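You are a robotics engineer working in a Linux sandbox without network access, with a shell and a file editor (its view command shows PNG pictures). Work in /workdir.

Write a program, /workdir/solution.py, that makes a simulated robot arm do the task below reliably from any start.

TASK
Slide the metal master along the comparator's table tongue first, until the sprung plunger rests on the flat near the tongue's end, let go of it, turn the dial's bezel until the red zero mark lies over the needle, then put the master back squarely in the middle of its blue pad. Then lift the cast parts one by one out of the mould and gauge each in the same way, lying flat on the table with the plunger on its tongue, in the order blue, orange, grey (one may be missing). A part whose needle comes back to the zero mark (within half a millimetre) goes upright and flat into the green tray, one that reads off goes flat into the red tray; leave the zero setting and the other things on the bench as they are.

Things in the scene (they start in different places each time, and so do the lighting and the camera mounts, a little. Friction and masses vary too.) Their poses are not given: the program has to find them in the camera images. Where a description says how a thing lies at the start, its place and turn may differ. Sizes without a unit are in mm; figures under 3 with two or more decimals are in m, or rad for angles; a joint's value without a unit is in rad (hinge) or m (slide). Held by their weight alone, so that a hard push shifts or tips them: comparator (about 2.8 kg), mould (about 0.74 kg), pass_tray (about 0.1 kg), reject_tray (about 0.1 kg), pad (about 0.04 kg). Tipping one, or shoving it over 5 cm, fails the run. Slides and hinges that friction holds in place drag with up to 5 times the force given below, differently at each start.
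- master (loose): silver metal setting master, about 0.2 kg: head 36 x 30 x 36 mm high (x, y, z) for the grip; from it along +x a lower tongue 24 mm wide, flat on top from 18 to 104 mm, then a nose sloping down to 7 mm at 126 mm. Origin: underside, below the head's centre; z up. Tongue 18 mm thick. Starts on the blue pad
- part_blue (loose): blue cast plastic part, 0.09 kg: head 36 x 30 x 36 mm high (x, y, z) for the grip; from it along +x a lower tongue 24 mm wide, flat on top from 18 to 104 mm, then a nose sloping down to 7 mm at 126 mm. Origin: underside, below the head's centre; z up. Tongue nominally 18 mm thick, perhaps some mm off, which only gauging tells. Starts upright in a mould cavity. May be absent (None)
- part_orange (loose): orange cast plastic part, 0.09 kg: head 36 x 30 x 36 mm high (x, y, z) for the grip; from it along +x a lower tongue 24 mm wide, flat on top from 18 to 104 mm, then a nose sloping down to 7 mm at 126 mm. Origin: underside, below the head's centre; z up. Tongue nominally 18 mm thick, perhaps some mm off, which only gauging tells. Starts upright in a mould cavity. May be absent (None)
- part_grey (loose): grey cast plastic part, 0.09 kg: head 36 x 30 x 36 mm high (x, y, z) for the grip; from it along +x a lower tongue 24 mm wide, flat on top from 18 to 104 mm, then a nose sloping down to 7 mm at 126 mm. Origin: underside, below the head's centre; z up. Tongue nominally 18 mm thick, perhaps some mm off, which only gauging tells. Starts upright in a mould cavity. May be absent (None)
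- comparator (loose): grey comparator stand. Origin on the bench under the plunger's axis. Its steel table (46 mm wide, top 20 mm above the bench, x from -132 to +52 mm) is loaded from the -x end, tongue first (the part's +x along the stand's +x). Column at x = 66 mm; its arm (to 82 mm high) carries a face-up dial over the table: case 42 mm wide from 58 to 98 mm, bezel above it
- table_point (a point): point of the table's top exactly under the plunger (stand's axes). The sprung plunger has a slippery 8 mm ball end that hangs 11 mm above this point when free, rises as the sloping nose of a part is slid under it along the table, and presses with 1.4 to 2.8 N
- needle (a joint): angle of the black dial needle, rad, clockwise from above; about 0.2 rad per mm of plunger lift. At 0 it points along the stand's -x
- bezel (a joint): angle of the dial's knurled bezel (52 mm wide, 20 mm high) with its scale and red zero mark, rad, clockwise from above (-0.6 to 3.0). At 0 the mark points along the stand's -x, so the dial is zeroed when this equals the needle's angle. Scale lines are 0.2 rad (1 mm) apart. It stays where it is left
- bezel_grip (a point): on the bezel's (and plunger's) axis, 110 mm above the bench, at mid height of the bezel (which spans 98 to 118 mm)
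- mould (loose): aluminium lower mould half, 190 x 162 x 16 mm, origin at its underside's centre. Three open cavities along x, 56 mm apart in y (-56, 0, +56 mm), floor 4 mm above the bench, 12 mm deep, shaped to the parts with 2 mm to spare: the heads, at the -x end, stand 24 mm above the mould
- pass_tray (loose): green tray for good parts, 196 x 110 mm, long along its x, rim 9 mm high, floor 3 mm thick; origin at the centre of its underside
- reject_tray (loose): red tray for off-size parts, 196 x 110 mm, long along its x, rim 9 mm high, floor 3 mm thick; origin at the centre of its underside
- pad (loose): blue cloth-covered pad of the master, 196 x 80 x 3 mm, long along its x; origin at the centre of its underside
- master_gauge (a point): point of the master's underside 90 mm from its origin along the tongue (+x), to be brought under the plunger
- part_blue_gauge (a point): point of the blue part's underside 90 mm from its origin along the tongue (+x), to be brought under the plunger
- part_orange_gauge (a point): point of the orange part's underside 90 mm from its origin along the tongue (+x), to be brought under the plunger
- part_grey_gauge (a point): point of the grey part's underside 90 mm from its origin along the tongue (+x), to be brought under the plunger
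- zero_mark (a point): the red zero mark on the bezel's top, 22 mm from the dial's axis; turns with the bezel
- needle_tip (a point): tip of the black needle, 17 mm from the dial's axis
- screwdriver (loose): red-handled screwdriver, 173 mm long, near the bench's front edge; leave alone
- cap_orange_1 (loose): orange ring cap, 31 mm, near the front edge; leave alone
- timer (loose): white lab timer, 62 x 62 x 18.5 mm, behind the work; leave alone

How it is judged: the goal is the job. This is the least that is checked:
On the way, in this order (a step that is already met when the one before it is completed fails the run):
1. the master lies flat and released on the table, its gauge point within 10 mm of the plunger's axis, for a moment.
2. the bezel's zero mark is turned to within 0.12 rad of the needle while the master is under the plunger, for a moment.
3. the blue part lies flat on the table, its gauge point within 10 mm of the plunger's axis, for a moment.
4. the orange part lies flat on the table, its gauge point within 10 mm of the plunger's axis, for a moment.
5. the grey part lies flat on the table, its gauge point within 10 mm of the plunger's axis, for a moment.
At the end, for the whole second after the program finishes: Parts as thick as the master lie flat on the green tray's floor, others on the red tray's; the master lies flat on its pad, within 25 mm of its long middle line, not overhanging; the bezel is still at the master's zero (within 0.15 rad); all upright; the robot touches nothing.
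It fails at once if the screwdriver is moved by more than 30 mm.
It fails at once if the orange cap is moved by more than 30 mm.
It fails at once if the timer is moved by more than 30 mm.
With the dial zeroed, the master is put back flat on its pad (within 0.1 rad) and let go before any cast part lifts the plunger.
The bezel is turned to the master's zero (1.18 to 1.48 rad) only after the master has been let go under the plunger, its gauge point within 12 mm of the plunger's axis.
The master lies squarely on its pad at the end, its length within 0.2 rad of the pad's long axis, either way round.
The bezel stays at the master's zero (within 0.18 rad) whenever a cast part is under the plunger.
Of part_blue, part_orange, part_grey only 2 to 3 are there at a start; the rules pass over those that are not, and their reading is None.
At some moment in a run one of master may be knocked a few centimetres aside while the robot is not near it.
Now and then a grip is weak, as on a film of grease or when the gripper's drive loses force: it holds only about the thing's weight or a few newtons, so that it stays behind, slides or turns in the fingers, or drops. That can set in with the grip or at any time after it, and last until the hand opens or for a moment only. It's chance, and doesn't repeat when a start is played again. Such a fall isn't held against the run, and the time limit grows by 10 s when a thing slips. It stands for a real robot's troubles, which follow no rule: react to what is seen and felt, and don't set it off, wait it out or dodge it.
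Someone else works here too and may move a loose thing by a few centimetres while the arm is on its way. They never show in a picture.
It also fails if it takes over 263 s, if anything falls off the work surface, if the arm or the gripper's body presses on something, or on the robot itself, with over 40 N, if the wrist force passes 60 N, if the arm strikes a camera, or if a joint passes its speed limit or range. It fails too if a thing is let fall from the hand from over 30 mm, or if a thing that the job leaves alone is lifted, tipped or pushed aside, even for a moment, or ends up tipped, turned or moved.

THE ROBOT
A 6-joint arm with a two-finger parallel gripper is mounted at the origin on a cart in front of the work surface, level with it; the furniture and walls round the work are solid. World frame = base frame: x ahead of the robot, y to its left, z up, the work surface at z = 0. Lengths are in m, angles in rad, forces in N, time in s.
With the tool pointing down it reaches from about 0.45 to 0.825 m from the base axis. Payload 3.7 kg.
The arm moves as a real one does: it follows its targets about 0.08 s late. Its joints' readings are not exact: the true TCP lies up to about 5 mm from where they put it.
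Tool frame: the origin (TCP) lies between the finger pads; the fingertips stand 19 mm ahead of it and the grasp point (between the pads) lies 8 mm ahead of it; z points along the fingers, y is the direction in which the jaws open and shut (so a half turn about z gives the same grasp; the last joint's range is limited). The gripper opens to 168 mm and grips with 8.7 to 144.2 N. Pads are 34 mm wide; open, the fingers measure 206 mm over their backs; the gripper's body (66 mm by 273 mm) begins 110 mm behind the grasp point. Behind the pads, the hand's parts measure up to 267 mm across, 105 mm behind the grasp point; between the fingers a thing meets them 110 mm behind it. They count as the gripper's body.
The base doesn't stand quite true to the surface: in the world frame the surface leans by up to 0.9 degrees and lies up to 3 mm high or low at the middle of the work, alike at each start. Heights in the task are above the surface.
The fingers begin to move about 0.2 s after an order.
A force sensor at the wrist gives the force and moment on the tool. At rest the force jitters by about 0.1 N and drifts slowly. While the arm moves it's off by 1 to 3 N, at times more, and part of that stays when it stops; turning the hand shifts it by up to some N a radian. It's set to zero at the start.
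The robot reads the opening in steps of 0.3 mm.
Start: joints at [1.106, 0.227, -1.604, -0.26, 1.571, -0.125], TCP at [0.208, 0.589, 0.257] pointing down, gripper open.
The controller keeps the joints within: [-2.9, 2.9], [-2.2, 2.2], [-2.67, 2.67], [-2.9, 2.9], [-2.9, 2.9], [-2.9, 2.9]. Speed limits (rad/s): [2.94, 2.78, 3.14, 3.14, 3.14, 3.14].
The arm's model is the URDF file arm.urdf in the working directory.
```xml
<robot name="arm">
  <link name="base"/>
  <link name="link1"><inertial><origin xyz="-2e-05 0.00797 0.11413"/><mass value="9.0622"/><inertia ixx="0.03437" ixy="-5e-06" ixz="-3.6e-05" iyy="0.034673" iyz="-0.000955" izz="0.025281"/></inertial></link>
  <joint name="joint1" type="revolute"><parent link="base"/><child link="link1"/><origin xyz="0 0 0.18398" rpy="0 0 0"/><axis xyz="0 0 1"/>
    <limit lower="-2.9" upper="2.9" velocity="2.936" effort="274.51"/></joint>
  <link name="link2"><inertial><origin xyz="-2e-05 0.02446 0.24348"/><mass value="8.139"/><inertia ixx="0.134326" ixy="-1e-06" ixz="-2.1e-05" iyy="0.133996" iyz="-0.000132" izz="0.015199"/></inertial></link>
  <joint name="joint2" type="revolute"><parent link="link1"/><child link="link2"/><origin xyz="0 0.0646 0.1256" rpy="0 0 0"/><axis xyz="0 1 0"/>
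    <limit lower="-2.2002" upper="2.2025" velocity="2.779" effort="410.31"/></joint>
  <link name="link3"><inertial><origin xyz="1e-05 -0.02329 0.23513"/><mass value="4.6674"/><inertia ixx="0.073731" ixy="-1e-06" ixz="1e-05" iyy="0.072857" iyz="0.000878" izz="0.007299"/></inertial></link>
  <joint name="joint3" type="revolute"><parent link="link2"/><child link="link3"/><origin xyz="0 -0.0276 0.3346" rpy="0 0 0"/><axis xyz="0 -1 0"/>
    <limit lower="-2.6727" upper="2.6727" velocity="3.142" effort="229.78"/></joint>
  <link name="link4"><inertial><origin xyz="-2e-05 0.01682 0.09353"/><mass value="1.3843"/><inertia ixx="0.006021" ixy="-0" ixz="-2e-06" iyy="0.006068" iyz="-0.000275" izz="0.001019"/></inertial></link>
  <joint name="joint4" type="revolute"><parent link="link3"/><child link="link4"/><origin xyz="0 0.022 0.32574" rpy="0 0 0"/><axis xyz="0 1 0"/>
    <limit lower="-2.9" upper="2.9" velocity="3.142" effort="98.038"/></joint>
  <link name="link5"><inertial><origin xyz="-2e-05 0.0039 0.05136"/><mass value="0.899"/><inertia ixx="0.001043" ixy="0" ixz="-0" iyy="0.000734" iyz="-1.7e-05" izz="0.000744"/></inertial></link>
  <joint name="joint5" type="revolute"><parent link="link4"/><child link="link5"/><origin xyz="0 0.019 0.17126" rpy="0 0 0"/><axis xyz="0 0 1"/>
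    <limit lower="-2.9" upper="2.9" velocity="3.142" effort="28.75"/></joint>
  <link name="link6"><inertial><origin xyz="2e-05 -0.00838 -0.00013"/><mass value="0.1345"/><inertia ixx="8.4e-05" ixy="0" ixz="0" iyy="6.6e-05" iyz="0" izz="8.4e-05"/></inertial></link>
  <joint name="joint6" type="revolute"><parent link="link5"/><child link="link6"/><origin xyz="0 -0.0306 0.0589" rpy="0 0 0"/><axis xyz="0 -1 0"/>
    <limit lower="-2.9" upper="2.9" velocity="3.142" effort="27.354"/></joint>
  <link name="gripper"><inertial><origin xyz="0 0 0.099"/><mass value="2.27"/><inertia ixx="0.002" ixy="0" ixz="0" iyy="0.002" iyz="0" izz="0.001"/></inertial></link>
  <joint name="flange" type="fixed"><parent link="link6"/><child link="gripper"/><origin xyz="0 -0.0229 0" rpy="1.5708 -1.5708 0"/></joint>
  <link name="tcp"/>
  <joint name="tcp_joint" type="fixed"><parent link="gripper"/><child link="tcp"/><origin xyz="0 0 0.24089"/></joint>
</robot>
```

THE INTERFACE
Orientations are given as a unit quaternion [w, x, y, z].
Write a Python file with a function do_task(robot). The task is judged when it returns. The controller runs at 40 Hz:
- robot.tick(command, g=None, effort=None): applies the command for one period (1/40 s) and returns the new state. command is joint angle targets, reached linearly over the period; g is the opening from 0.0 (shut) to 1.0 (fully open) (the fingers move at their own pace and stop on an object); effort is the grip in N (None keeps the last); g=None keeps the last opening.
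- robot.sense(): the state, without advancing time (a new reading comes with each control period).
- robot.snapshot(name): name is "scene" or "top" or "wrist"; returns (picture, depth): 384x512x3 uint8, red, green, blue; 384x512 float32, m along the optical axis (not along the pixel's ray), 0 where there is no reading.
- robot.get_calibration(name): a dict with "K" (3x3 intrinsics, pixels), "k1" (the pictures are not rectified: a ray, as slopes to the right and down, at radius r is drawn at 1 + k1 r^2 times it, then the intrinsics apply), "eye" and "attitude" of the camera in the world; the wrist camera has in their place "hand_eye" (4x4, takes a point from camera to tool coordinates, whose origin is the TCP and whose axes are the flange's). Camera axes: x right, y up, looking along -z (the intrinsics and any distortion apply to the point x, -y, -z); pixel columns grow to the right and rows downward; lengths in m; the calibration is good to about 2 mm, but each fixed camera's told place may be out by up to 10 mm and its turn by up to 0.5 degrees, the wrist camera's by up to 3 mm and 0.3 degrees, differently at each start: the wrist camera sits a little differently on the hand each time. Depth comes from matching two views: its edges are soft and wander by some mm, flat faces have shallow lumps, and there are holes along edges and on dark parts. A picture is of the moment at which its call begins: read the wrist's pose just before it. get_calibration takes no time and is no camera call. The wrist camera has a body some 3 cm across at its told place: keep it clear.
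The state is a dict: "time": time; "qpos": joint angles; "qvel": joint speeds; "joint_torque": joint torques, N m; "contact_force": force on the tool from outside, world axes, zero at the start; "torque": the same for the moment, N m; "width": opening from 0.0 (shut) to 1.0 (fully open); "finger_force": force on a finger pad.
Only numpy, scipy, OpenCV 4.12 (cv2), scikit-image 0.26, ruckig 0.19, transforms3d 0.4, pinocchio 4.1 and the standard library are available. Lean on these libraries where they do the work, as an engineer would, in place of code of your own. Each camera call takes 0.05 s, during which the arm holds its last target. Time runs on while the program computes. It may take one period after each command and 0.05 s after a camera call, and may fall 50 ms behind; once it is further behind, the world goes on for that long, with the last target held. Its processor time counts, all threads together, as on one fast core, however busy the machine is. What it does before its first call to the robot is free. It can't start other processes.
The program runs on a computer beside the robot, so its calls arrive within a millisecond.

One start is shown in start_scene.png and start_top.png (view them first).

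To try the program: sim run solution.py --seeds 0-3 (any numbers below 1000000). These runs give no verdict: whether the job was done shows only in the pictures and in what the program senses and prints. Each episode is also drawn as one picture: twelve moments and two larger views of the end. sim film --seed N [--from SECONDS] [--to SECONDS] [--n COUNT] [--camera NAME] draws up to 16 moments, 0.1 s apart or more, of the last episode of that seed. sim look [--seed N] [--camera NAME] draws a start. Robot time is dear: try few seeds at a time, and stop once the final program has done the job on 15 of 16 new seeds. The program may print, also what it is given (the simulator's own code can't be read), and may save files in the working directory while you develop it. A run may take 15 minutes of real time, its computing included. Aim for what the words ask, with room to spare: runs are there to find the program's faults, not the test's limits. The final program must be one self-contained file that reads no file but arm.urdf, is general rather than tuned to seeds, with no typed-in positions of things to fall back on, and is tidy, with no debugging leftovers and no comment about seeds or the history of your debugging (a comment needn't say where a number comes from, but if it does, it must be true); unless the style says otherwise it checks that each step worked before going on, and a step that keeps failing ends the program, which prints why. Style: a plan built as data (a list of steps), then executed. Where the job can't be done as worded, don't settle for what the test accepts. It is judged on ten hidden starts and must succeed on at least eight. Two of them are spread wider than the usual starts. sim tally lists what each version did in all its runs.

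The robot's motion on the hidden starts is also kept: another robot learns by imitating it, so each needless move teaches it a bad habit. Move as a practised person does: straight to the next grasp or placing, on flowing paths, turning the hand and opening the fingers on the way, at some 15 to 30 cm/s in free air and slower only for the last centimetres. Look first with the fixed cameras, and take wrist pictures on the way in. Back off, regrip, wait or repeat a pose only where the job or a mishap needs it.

```bash
cd /workdir; ls -la; sim --help; cat arm.urdf | head -5; nproc; python -V
```

View /workdir/start_scene.png

View /workdir/start_top.png

```text
total 620
drwxr-xr-x  3 agent agent   4096 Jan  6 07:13 .
drwxr-xr-x 23 root  root    4096 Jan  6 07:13 ..
-rw-r--r--  1 agent agent   3055 Jan  1  1970 arm.urdf
drwxr-xr-x  2 agent agent   4096 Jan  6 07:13 pics
-rw-r--r--  1 agent agent 304998 Jan  1  1970 start_scene.png
-rw-r--r--  1 agent agent 308677 Jan  1  1970 start_top.png
usage: sim [-h] {run,look,film,tally} ...

positional arguments:
  {run,look,film,tally}

options:
  -h, --help            show this help message and exit
<robot name="arm">
  <link name="base"/>
  <link name="link1"><inertial><origin xyz="-2e-05 0.00797 0.11413"/><mass value="9.0622"/><inertia ixx="0.03437" ixy="-5e-06" ixz="-3.6e-05" iyy="0.034673" iyz="-0.000955" izz="0.025281"/></inertial></link>
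  <joint name="joint1" type="revolute"><parent link="base"/><child link="link1"/><origin xyz="0 0 0.18398" rpy="0 0 0"/><axis xyz="0 0 1"/>
    <limit lower="-2.9" upper="2.9" velocity="2.936" effort="274.51"/></joint>
4
Python 3.13.15
```

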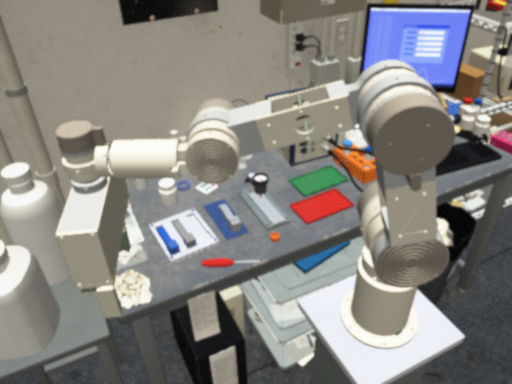

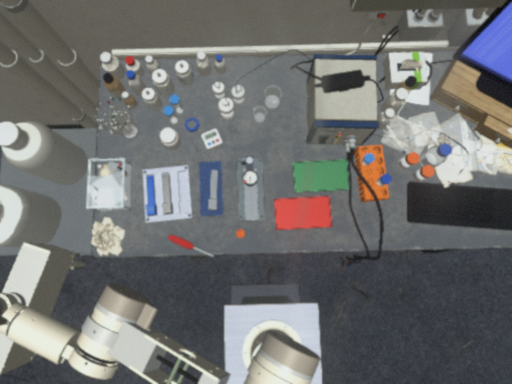

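```bash
cd /workdir; ls pics; for c in run look film tally; do sim $c --help; done; which sim; sim tally
```

```text
usage: sim run [-h] [--seeds SEEDS] [--film] program

positional arguments:
  program

options:
  -h, --help     show this help message and exit
  --seeds SEEDS
  --film
usage: sim look [-h] [--seed SEED] [--camera CAMERA]

options:
  -h, --help       show this help message and exit
  --seed SEED
  --camera CAMERA
usage: sim film [-h] [--seed SEED] [--from START] [--to STOP] [--n N]
                [--camera CAMERA]

options:
  -h, --help       show this help message and exit
  --seed SEED
  --from START
  --to STOP
  --n N
  --camera CAMERA
usage: sim tally [-h] [program]

positional arguments:
  program

options:
  -h, --help  show this help message and exit
/bin/sim
no runs yet
```

```bash
cd /workdir; mkdir -p dev data; cat > dev/probe0.py <<'E'
import numpy as np, pickle, time, os
def do_task(robot):
    d={}
    d['state']=robot.sense()
    for n in ['top','scene','wrist']:
        d[n]=robot.snapshot(n); d[n+'_cal']=robot.get_calibration(n)
    print(d['state']); 
    for n in ['top','scene','wrist']: print(n,d[n+'_cal'])
    pickle.dump(d,open('data/p0_%d.pkl'%(time.time()*1000),'wb'))
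E
time sim run dev/probe0.py --seeds 0-7; ls data pics
```

```text
seed 0: ran (1.45 s)
  peaks (forces smoothed over 0.04 s; joint_speed as a share of its limit): {'wrist_N': 0.03, 'joint_speed': 0.0}
  printed:
    {'time': 0.0, 'qpos': array([ 1.10589151,  0.22661859, -1.60494233, -0.25952629,  1.57080031,
           -0.12512204]), 'qvel': array([ 0.00085094, -0.00046214, -0.0010505 , -0.0002199 , -0.00058391,
            0.00034907]), 'joint_torque': array([ 2.05011682e-02, -4.95053733e+01,  3.36996316e+01, -8.85601316e+00,
           -1.08424854e-02,  1.68412173e-02]), 'contact_force': array([0., 0., 0.]), 'torque': array([-6.95759957e-05, -9.78956488e-04,  5.92180961e-04]), 'finger_force': 0.0, 'width': 0.9999404832758004}
    top {'K': array([[400.3723562 ,   0.        , 252.06251851],
           [  0.        , 400.3723562 , 186.83593676],
           [  0.        ,   0.        ,   1.        ]]), 'k1': 0.013936732726929952, 'eye': array([0.33425949, 0.097317  , 1.39151276]), 'attitude': array([ 0.70483183,  0.05568416, -0.06565512, -0.70413122])}
    scene {'K': array([[444.31281652,   0.        , 259.25449944],
           [  0.        , 444.31281652, 185.0479697 ],
           [  0.        ,   0.        ,   1.        ]]), 'k1': -0.01721820039063095, 'eye': array([-0.5159858 ,  0.60135749,  0.9592341 ]), 'attitude': array([-0.45227642, -0.23432761,  0.38442323,  0.76990609])}
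    wrist {'K': array([[299.77756924,   0.        , 255.98688878],
           [  0.        , 299.77756924, 194.88024533],
           [  0.        ,   0.        ,   1.        ]]), 'k1': 0.02506243399386893, 'hand_eye': array([[-9.27552130e-04,  9.71355089e-01,  2.37630869e-01,
             8.06131993e-02],
           [ 9.99999541e-01,  8.43728655e-04,  4.54450979e-04,
            -2.09964948e-02],
           [ 2.40937299e-04,  2.37631181e-01, -9.71355426e-01,
            -2.01603735e-01],
           [ 0.00000000e+00,  0.00000000e+00,  0.00000000e+00,
             1.00000000e+00]])}
seed 1: ran (1.45 s)
  peaks (forces smoothed over 0.04 s; joint_speed as a share of its limit): {'wrist_N': 0.03, 'joint_speed': 0.0}
  printed:
    {'time': 0.0, 'qpos': array([ 1.10590177,  0.226628  , -1.60495664, -0.2595365 ,  1.57080321,
           -0.12509491]), 'qvel': array([-6.48993718e-05,  1.83467501e-04, -8.55168079e-04,  2.76180181e-04,
            1.96459396e-03,  1.50465011e-03]), 'joint_torque': array([ 2.96515870e-02, -4.95607058e+01,  3.37205160e+01, -8.84974669e+00,
            3.57860120e-02,  3.92572406e-02]), 'contact_force': array([0., 0., 0.]), 'torque': array([0.01134666, 0.00756401, 0.00427555]), 'finger_force': 0.0, 'width': 0.9999404832758004}
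    top {'K': array([[400.3723562 ,   0.        , 252.06251851],
           [  0.        , 400.3723562 , 186.83593676],
           [  0.        ,   0.        ,   1.        ]]), 'k1': 0.013936732726929952, 'eye': array([0.3290673 , 0.08804383, 1.38397994]), 'attitude': array([-0.69880157, -0.04697329,  0.05741709,  0.71145847])}
    scene {'K': array([[444.31281652,   0.        , 259.25449944],
           [  0.        , 444.31281652, 185.0479697 ],
           [  0.        ,   0.        ,   1.        ]]), 'k1': -0.01721820039063095, 'eye': array([-0.4980879 ,  0.62089481,  0.95778414]), 'attitude': array([-0.46932693, -0.23610977,  0.38682695,  0.75785838])}
    wrist {'K': array([[299.77756924,   0.        , 255.98688878],
           [  0.        , 299.77756924, 194.88024533],
           [  0.        ,   0.        ,   1.        ]]), 'k1': 0.02506243399386893, 'hand_eye': array([[-9.27552130e-04,  9.71355089e-01,  2.37630869e-01,
             8.06129614e-02],
           [ 9.99999541e-01,  8.43728655e-04,  4.54450979e-04,
            -2.09943619e-02],
           [ 2.40937299e-04,  2.37631181e-01, -9.71355426e-01,
            -2.01605512e-01],
           [ 0.00000000e+00,  0.00000000e+00,  0.00000000e+00,
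             1.00000000e+00]])}
seed 2: ran (1.45 s)
  peaks (forces smoothed over 0.04 s; joint_speed as a share of its limit): {'wrist_N': 0.03, 'joint_speed': 0.0}
  printed:
    {'time': 0.0, 'qpos': array([ 1.10591558,  0.22662835, -1.60495004, -0.25952725,  1.57079205,
           -0.12508668]), 'qvel': array([-0.00023005, -0.00064341,  0.00111796,  0.00080914,  0.00132287,
           -0.00062476]), 'joint_torque': array([ 2.06527545e-02, -4.95979009e+01,  3.36979826e+01, -8.85685436e+00,
           -7.01366025e-03, -3.04327503e-02]), 'contact_force': array([0., 0., 0.]), 'torque': array([-0.00017418,  0.00164842,  0.00124306]), 'finger_force': 0.0, 'width': 0.9999404832758004}
    top {'K': array([[400.3723562 ,   0.        , 252.06251851],
           [  0.        , 400.3723562 , 186.83593676],
           [  0.        ,   0.        ,   1.        ]]), 'k1': 0.013936732726929952, 'eye': array([0.31893952, 0.07901322, 1.41745891]), 'attitude': array([-0.69413434, -0.05774334,  0.0619007 ,  0.7148507 ])}
    scene {'K': array([[444.31281652,   0.        , 259.25449944],
           [  0.        , 444.31281652, 185.0479697 ],
           [  0.        ,   0.        ,   1.        ]]), 'k1': -0.01721820039063095, 'eye': array([-0.5219196 ,  0.60433666,  0.96384112]), 'attitude': array([-0.46826114, -0.23160138,  0.38634825,  0.76014955])}
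    wrist {'K': array([[299.77756924,   0.        , 255.98688878],
           [  0.        , 299.77756924, 194.88024533],
           [  0.        ,   0.        ,   1.        ]]), 'k1': 0.02506243399386893, 'hand_eye': array([[-9.27552130e-04,  9.71355089e-01,  2.37630869e-01,
             8.06119891e-02],
           [ 9.99999541e-01,  8.43728655e-04,  4.54450979e-04,
            -2.09939252e-02],
           [ 2.40937299e-04,  2.37631181e-01, -9.71355426e-01,
            -2.01606575e-01],
           [ 0.00000000e+00,  0.00000000e+00,  0.00000000e+00,
             1.00000000e+00]])}
seed 3: ran (1.45 s)
  peaks (forces smoothed over 0.04 s; joint_speed as a share of its limit): {'wrist_N': 0.03, 'joint_speed': 0.0}
  printed:
    {'time': 0.0, 'qpos': array([ 1.10590563,  0.2266265 , -1.60496029, -0.25952841,  1.57081702,
           -0.12510031]), 'qvel': array([-0.00044816,  0.00061172,  0.00042071,  0.00107277,  0.00025876,
           -0.00031374]), 'joint_torque': array([-1.46641382e-02, -4.96603925e+01,  3.36884763e+01, -8.80951427e+00,
            1.28983181e-02, -6.08852048e-03]), 'contact_force': array([0., 0., 0.]), 'torque': array([-0.0089326 ,  0.00139909,  0.00680954]), 'finger_force': 0.0, 'width': 0.9999404832758004}
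    top {'K': array([[400.3723562 ,   0.        , 252.06251851],
           [  0.        , 400.3723562 , 186.83593676],
           [  0.        ,   0.        ,   1.        ]]), 'k1': 0.013936732726929952, 'eye': array([0.33370771, 0.0787637 , 1.41149313]), 'attitude': array([-0.70093659, -0.05089833,  0.05843047,  0.70900151])}
    scene {'K': array([[444.31281652,   0.        , 259.25449944],
           [  0.        , 444.31281652, 185.0479697 ],
           [  0.        ,   0.        ,   1.        ]]), 'k1': -0.01721820039063095, 'eye': array([-0.51105256,  0.6169705 ,  0.96821068]), 'attitude': array([-0.48100123, -0.22884118,  0.39140559,  0.7503807 ])}
    wrist {'K': array([[299.77756924,   0.        , 255.98688878],
           [  0.        , 299.77756924, 194.88024533],
           [  0.        ,   0.        ,   1.        ]]), 'k1': 0.02506243399386893, 'hand_eye': array([[-9.27552130e-04,  9.71355089e-01,  2.37630869e-01,
             8.06121959e-02],
           [ 9.99999541e-01,  8.43728655e-04,  4.54450979e-04,
            -2.09958996e-02],
           [ 2.40937299e-04,  2.37631181e-01, -9.71355426e-01,
            -2.01604944e-01],
           [ 0.00000000e+00,  0.00000000e+00,  0.00000000e+00,
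             1.00000000e+00]])}
seed 4: ran (1.45 s)
  peaks (forces smoothed over 0.04 s; joint_speed as a share of its limit): {'wrist_N': 0.03, 'joint_speed': 0.0}
  printed:
    {'time': 0.0, 'qpos': array([ 1.10590418,  0.22662843, -1.60495294, -0.25952019,  1.57080535,
           -0.12510101]), 'qvel': array([ 4.39281582e-05,  2.63618149e-04, -1.00933534e-04, -2.59862072e-04,
           -9.08802080e-05,  6.64103097e-04]), 'joint_torque': array([ 1.32938747e-02, -4.96306407e+01,  3.36882873e+01, -8.84012091e+00,
           -4.47503347e-02, -2.31280902e-02]), 'contact_force': array([0., 0., 0.]), 'torque': array([ 0.00158457, -0.00296368,  0.01386856]), 'finger_force': 0.0, 'width': 0.9999404832758004}
    top {'K': array([[400.3723562 ,   0.        , 252.06251851],
           [  0.        , 400.3723562 , 186.83593676],
           [  0.        ,   0.        ,   1.        ]]), 'k1': 0.013936732726929952, 'eye': array([0.33175729, 0.08659744, 1.37876786]), 'attitude': array([-0.69250607, -0.05585764,  0.06785688,  0.7160382 ])}
    scene {'K': array([[444.31281652,   0.        , 259.25449944],
           [  0.        , 444.31281652, 185.0479697 ],
           [  0.        ,   0.        ,   1.        ]]), 'k1': -0.01721820039063095, 'eye': array([-0.50547532,  0.62739781,  0.9827091 ]), 'attitude': array([-0.46922951, -0.22499438,  0.38665827,  0.76137808])}
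    wrist {'K': array([[299.77756924,   0.        , 255.98688878],
           [  0.        , 299.77756924, 194.88024533],
           [  0.        ,   0.        ,   1.        ]]), 'k1': 0.02506243399386893, 'hand_eye': array([[-9.27552130e-04,  9.71355089e-01,  2.37630869e-01,
             8.06135192e-02],
           [ 9.99999541e-01,  8.43728655e-04,  4.54450979e-04,
            -2.09935109e-02],
           [ 2.40937299e-04,  2.37631181e-01, -9.71355426e-01,
            -2.01605722e-01],
           [ 0.00000000e+00,  0.00000000e+00,  0.00000000e+00,
             1.00000000e+00]])}
seed 5: ran (1.45 s)
  peaks (forces smoothed over 0.04 s; joint_speed as a share of its limit): {'wrist_N': 0.03, 'joint_speed': 0.0}
  printed:
    {'time': 0.0, 'qpos': array([ 1.1059064 ,  0.22661755, -1.60495561, -0.25954406,  1.5708073 ,
           -0.1251139 ]), 'qvel': array([ 0.00054855,  0.00134773, -0.0003699 , -0.00085076,  0.00092856,
            0.00032825]), 'joint_torque': array([ 1.74676961e-02, -4.97079777e+01,  3.36460229e+01, -8.82067228e+00,
           -5.60756032e-02,  1.96076752e-02]), 'contact_force': array([0., 0., 0.]), 'torque': array([-0.01334698, -0.00469428, -0.00113868]), 'finger_force': 0.0, 'width': 0.9999404832758004}
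    top {'K': array([[400.3723562 ,   0.        , 252.06251851],
           [  0.        , 400.3723562 , 186.83593676],
           [  0.        ,   0.        ,   1.        ]]), 'k1': 0.013936732726929952, 'eye': array([0.30649366, 0.08583556, 1.41142513]), 'attitude': array([-0.69653487, -0.05891358,  0.06945218,  0.71171958])}
    scene {'K': array([[444.31281652,   0.        , 259.25449944],
           [  0.        , 444.31281652, 185.0479697 ],
           [  0.        ,   0.        ,   1.        ]]), 'k1': -0.01721820039063095, 'eye': array([-0.50906433,  0.63192563,  0.959665  ]), 'attitude': array([-0.46456383, -0.23979137,  0.39541866,  0.75519841])}
    wrist {'K': array([[299.77756924,   0.        , 255.98688878],
           [  0.        , 299.77756924, 194.88024533],
           [  0.        ,   0.        ,   1.        ]]), 'k1': 0.02506243399386893, 'hand_eye': array([[-9.27552130e-04,  9.71355089e-01,  2.37630869e-01,
             8.06119560e-02],
           [ 9.99999541e-01,  8.43728655e-04,  4.54450979e-04,
            -2.09953960e-02],
           [ 2.40937299e-04,  2.37631181e-01, -9.71355426e-01,
            -2.01605503e-01],
           [ 0.00000000e+00,  0.00000000e+00,  0.00000000e+00,
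             1.00000000e+00]])}
seed 6: ran (1.45 s)
  peaks (forces smoothed over 0.04 s; joint_speed as a share of its limit): {'wrist_N': 0.03, 'joint_speed': 0.0}
  printed:
    {'time': 0.0, 'qpos': array([ 1.10589059,  0.22661586, -1.60495598, -0.25953281,  1.57078864,
           -0.12508845]), 'qvel': array([-5.27282256e-04,  1.09184751e-03,  3.73336501e-04, -3.64432508e-04,
            9.60992432e-05,  7.62907265e-04]), 'joint_torque': array([ 1.72662531e-04, -4.96350944e+01,  3.36951907e+01, -8.80057767e+00,
            3.33697485e-02,  1.88311656e-02]), 'contact_force': array([0., 0., 0.]), 'torque': array([ 0.00165084, -0.00893201,  0.00615895]), 'finger_force': 0.0, 'width': 0.9999404832758004}
    top {'K': array([[400.3723562 ,   0.        , 252.06251851],
           [  0.        , 400.3723562 , 186.83593676],
           [  0.        ,   0.        ,   1.        ]]), 'k1': 0.013936732726929952, 'eye': array([0.31261468, 0.06890804, 1.41169002]), 'attitude': array([ 0.7142227 ,  0.05439464, -0.06227788, -0.69501699])}
    scene {'K': array([[444.31281652,   0.        , 259.25449944],
           [  0.        , 444.31281652, 185.0479697 ],
           [  0.        ,   0.        ,   1.        ]]), 'k1': -0.01721820039063095, 'eye': array([-0.49738114,  0.63355433,  0.98426813]), 'attitude': array([-0.45786154, -0.23766407,  0.3867339 ,  0.76440532])}
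    wrist {'K': array([[299.77756924,   0.        , 255.98688878],
           [  0.        , 299.77756924, 194.88024533],
           [  0.        ,   0.        ,   1.        ]]), 'k1': 0.02506243399386893, 'hand_eye': array([[-9.27552130e-04,  9.71355089e-01,  2.37630869e-01,
             8.06126539e-02],
           [ 9.99999541e-01,  8.43728655e-04,  4.54450979e-04,
            -2.09947890e-02],
           [ 2.40937299e-04,  2.37631181e-01, -9.71355426e-01,
            -2.01605427e-01],
           [ 0.00000000e+00,  0.00000000e+00,  0.00000000e+00,
             1.00000000e+00]])}
seed 7: ran (1.45 s)
  peaks (forces smoothed over 0.04 s; joint_speed as a share of its limit): {'wrist_N': 0.03, 'joint_speed': 0.0}
  printed:
    {'time': 0.0, 'qpos': array([ 1.10589435,  0.22662878, -1.60495816, -0.259548  ,  1.57080543,
           -0.12511058]), 'qvel': array([-3.39444043e-04,  3.36549054e-08,  3.45745018e-04,  4.50571080e-04,
            1.61855156e-03, -4.16474472e-04]), 'joint_torque': array([ 1.21982016e-02, -4.95875197e+01,  3.36609893e+01, -8.76033609e+00,
           -3.93461413e-02, -5.87192378e-02]), 'contact_force': array([0., 0., 0.]), 'torque': array([ 0.0105257 , -0.00366882, -0.00971842]), 'finger_force': 0.0, 'width': 0.9999404832758004}
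    top {'K': array([[400.3723562 ,   0.        , 252.06251851],
           [  0.        , 400.3723562 , 186.83593676],
           [  0.        ,   0.        ,   1.        ]]), 'k1': 0.013936732726929952, 'eye': array([0.32877484, 0.09611631, 1.38051582]), 'attitude': array([-0.7014278 , -0.04142569,  0.06970404,  0.7081132 ])}
    scene {'K': array([[444.31281652,   0.        , 259.25449944],
           [  0.        , 444.31281652, 185.0479697 ],
           [  0.        ,   0.        ,   1.        ]]), 'k1': -0.01721820039063095, 'eye': array([-0.5302647 ,  0.61122455,  0.95493803]), 'attitude': array([-0.45954787, -0.2401542 ,  0.39649151,  0.75758577])}
    wrist {'K': array([[299.77756924,   0.        , 255.98688878],
           [  0.        , 299.77756924, 194.88024533],
           [  0.        ,   0.        ,   1.        ]]), 'k1': 0.02506243399386893, 'hand_eye': array([[-9.27552130e-04,  9.71355089e-01,  2.37630869e-01,
             8.06125190e-02],
           [ 9.99999541e-01,  8.43728655e-04,  4.54450979e-04,
            -2.09919501e-02],
           [ 2.40937299e-04,  2.37631181e-01, -9.71355426e-01,
            -2.01607640e-01],
           [ 0.00000000e+00,  0.00000000e+00,  0.00000000e+00,
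             1.00000000e+00]])}
8 run
data:
p0_1799219655167.pkl
p0_1799219655251.pkl
p0_1799219655310.pkl
p0_1799219655331.pkl
p0_1799219658980.pkl
p0_1799219658983.pkl
p0_1799219659041.pkl
p0_1799219659069.pkl

pics:

real	0m9.463s
user	0m0.027s
sys	0m0.000s
```

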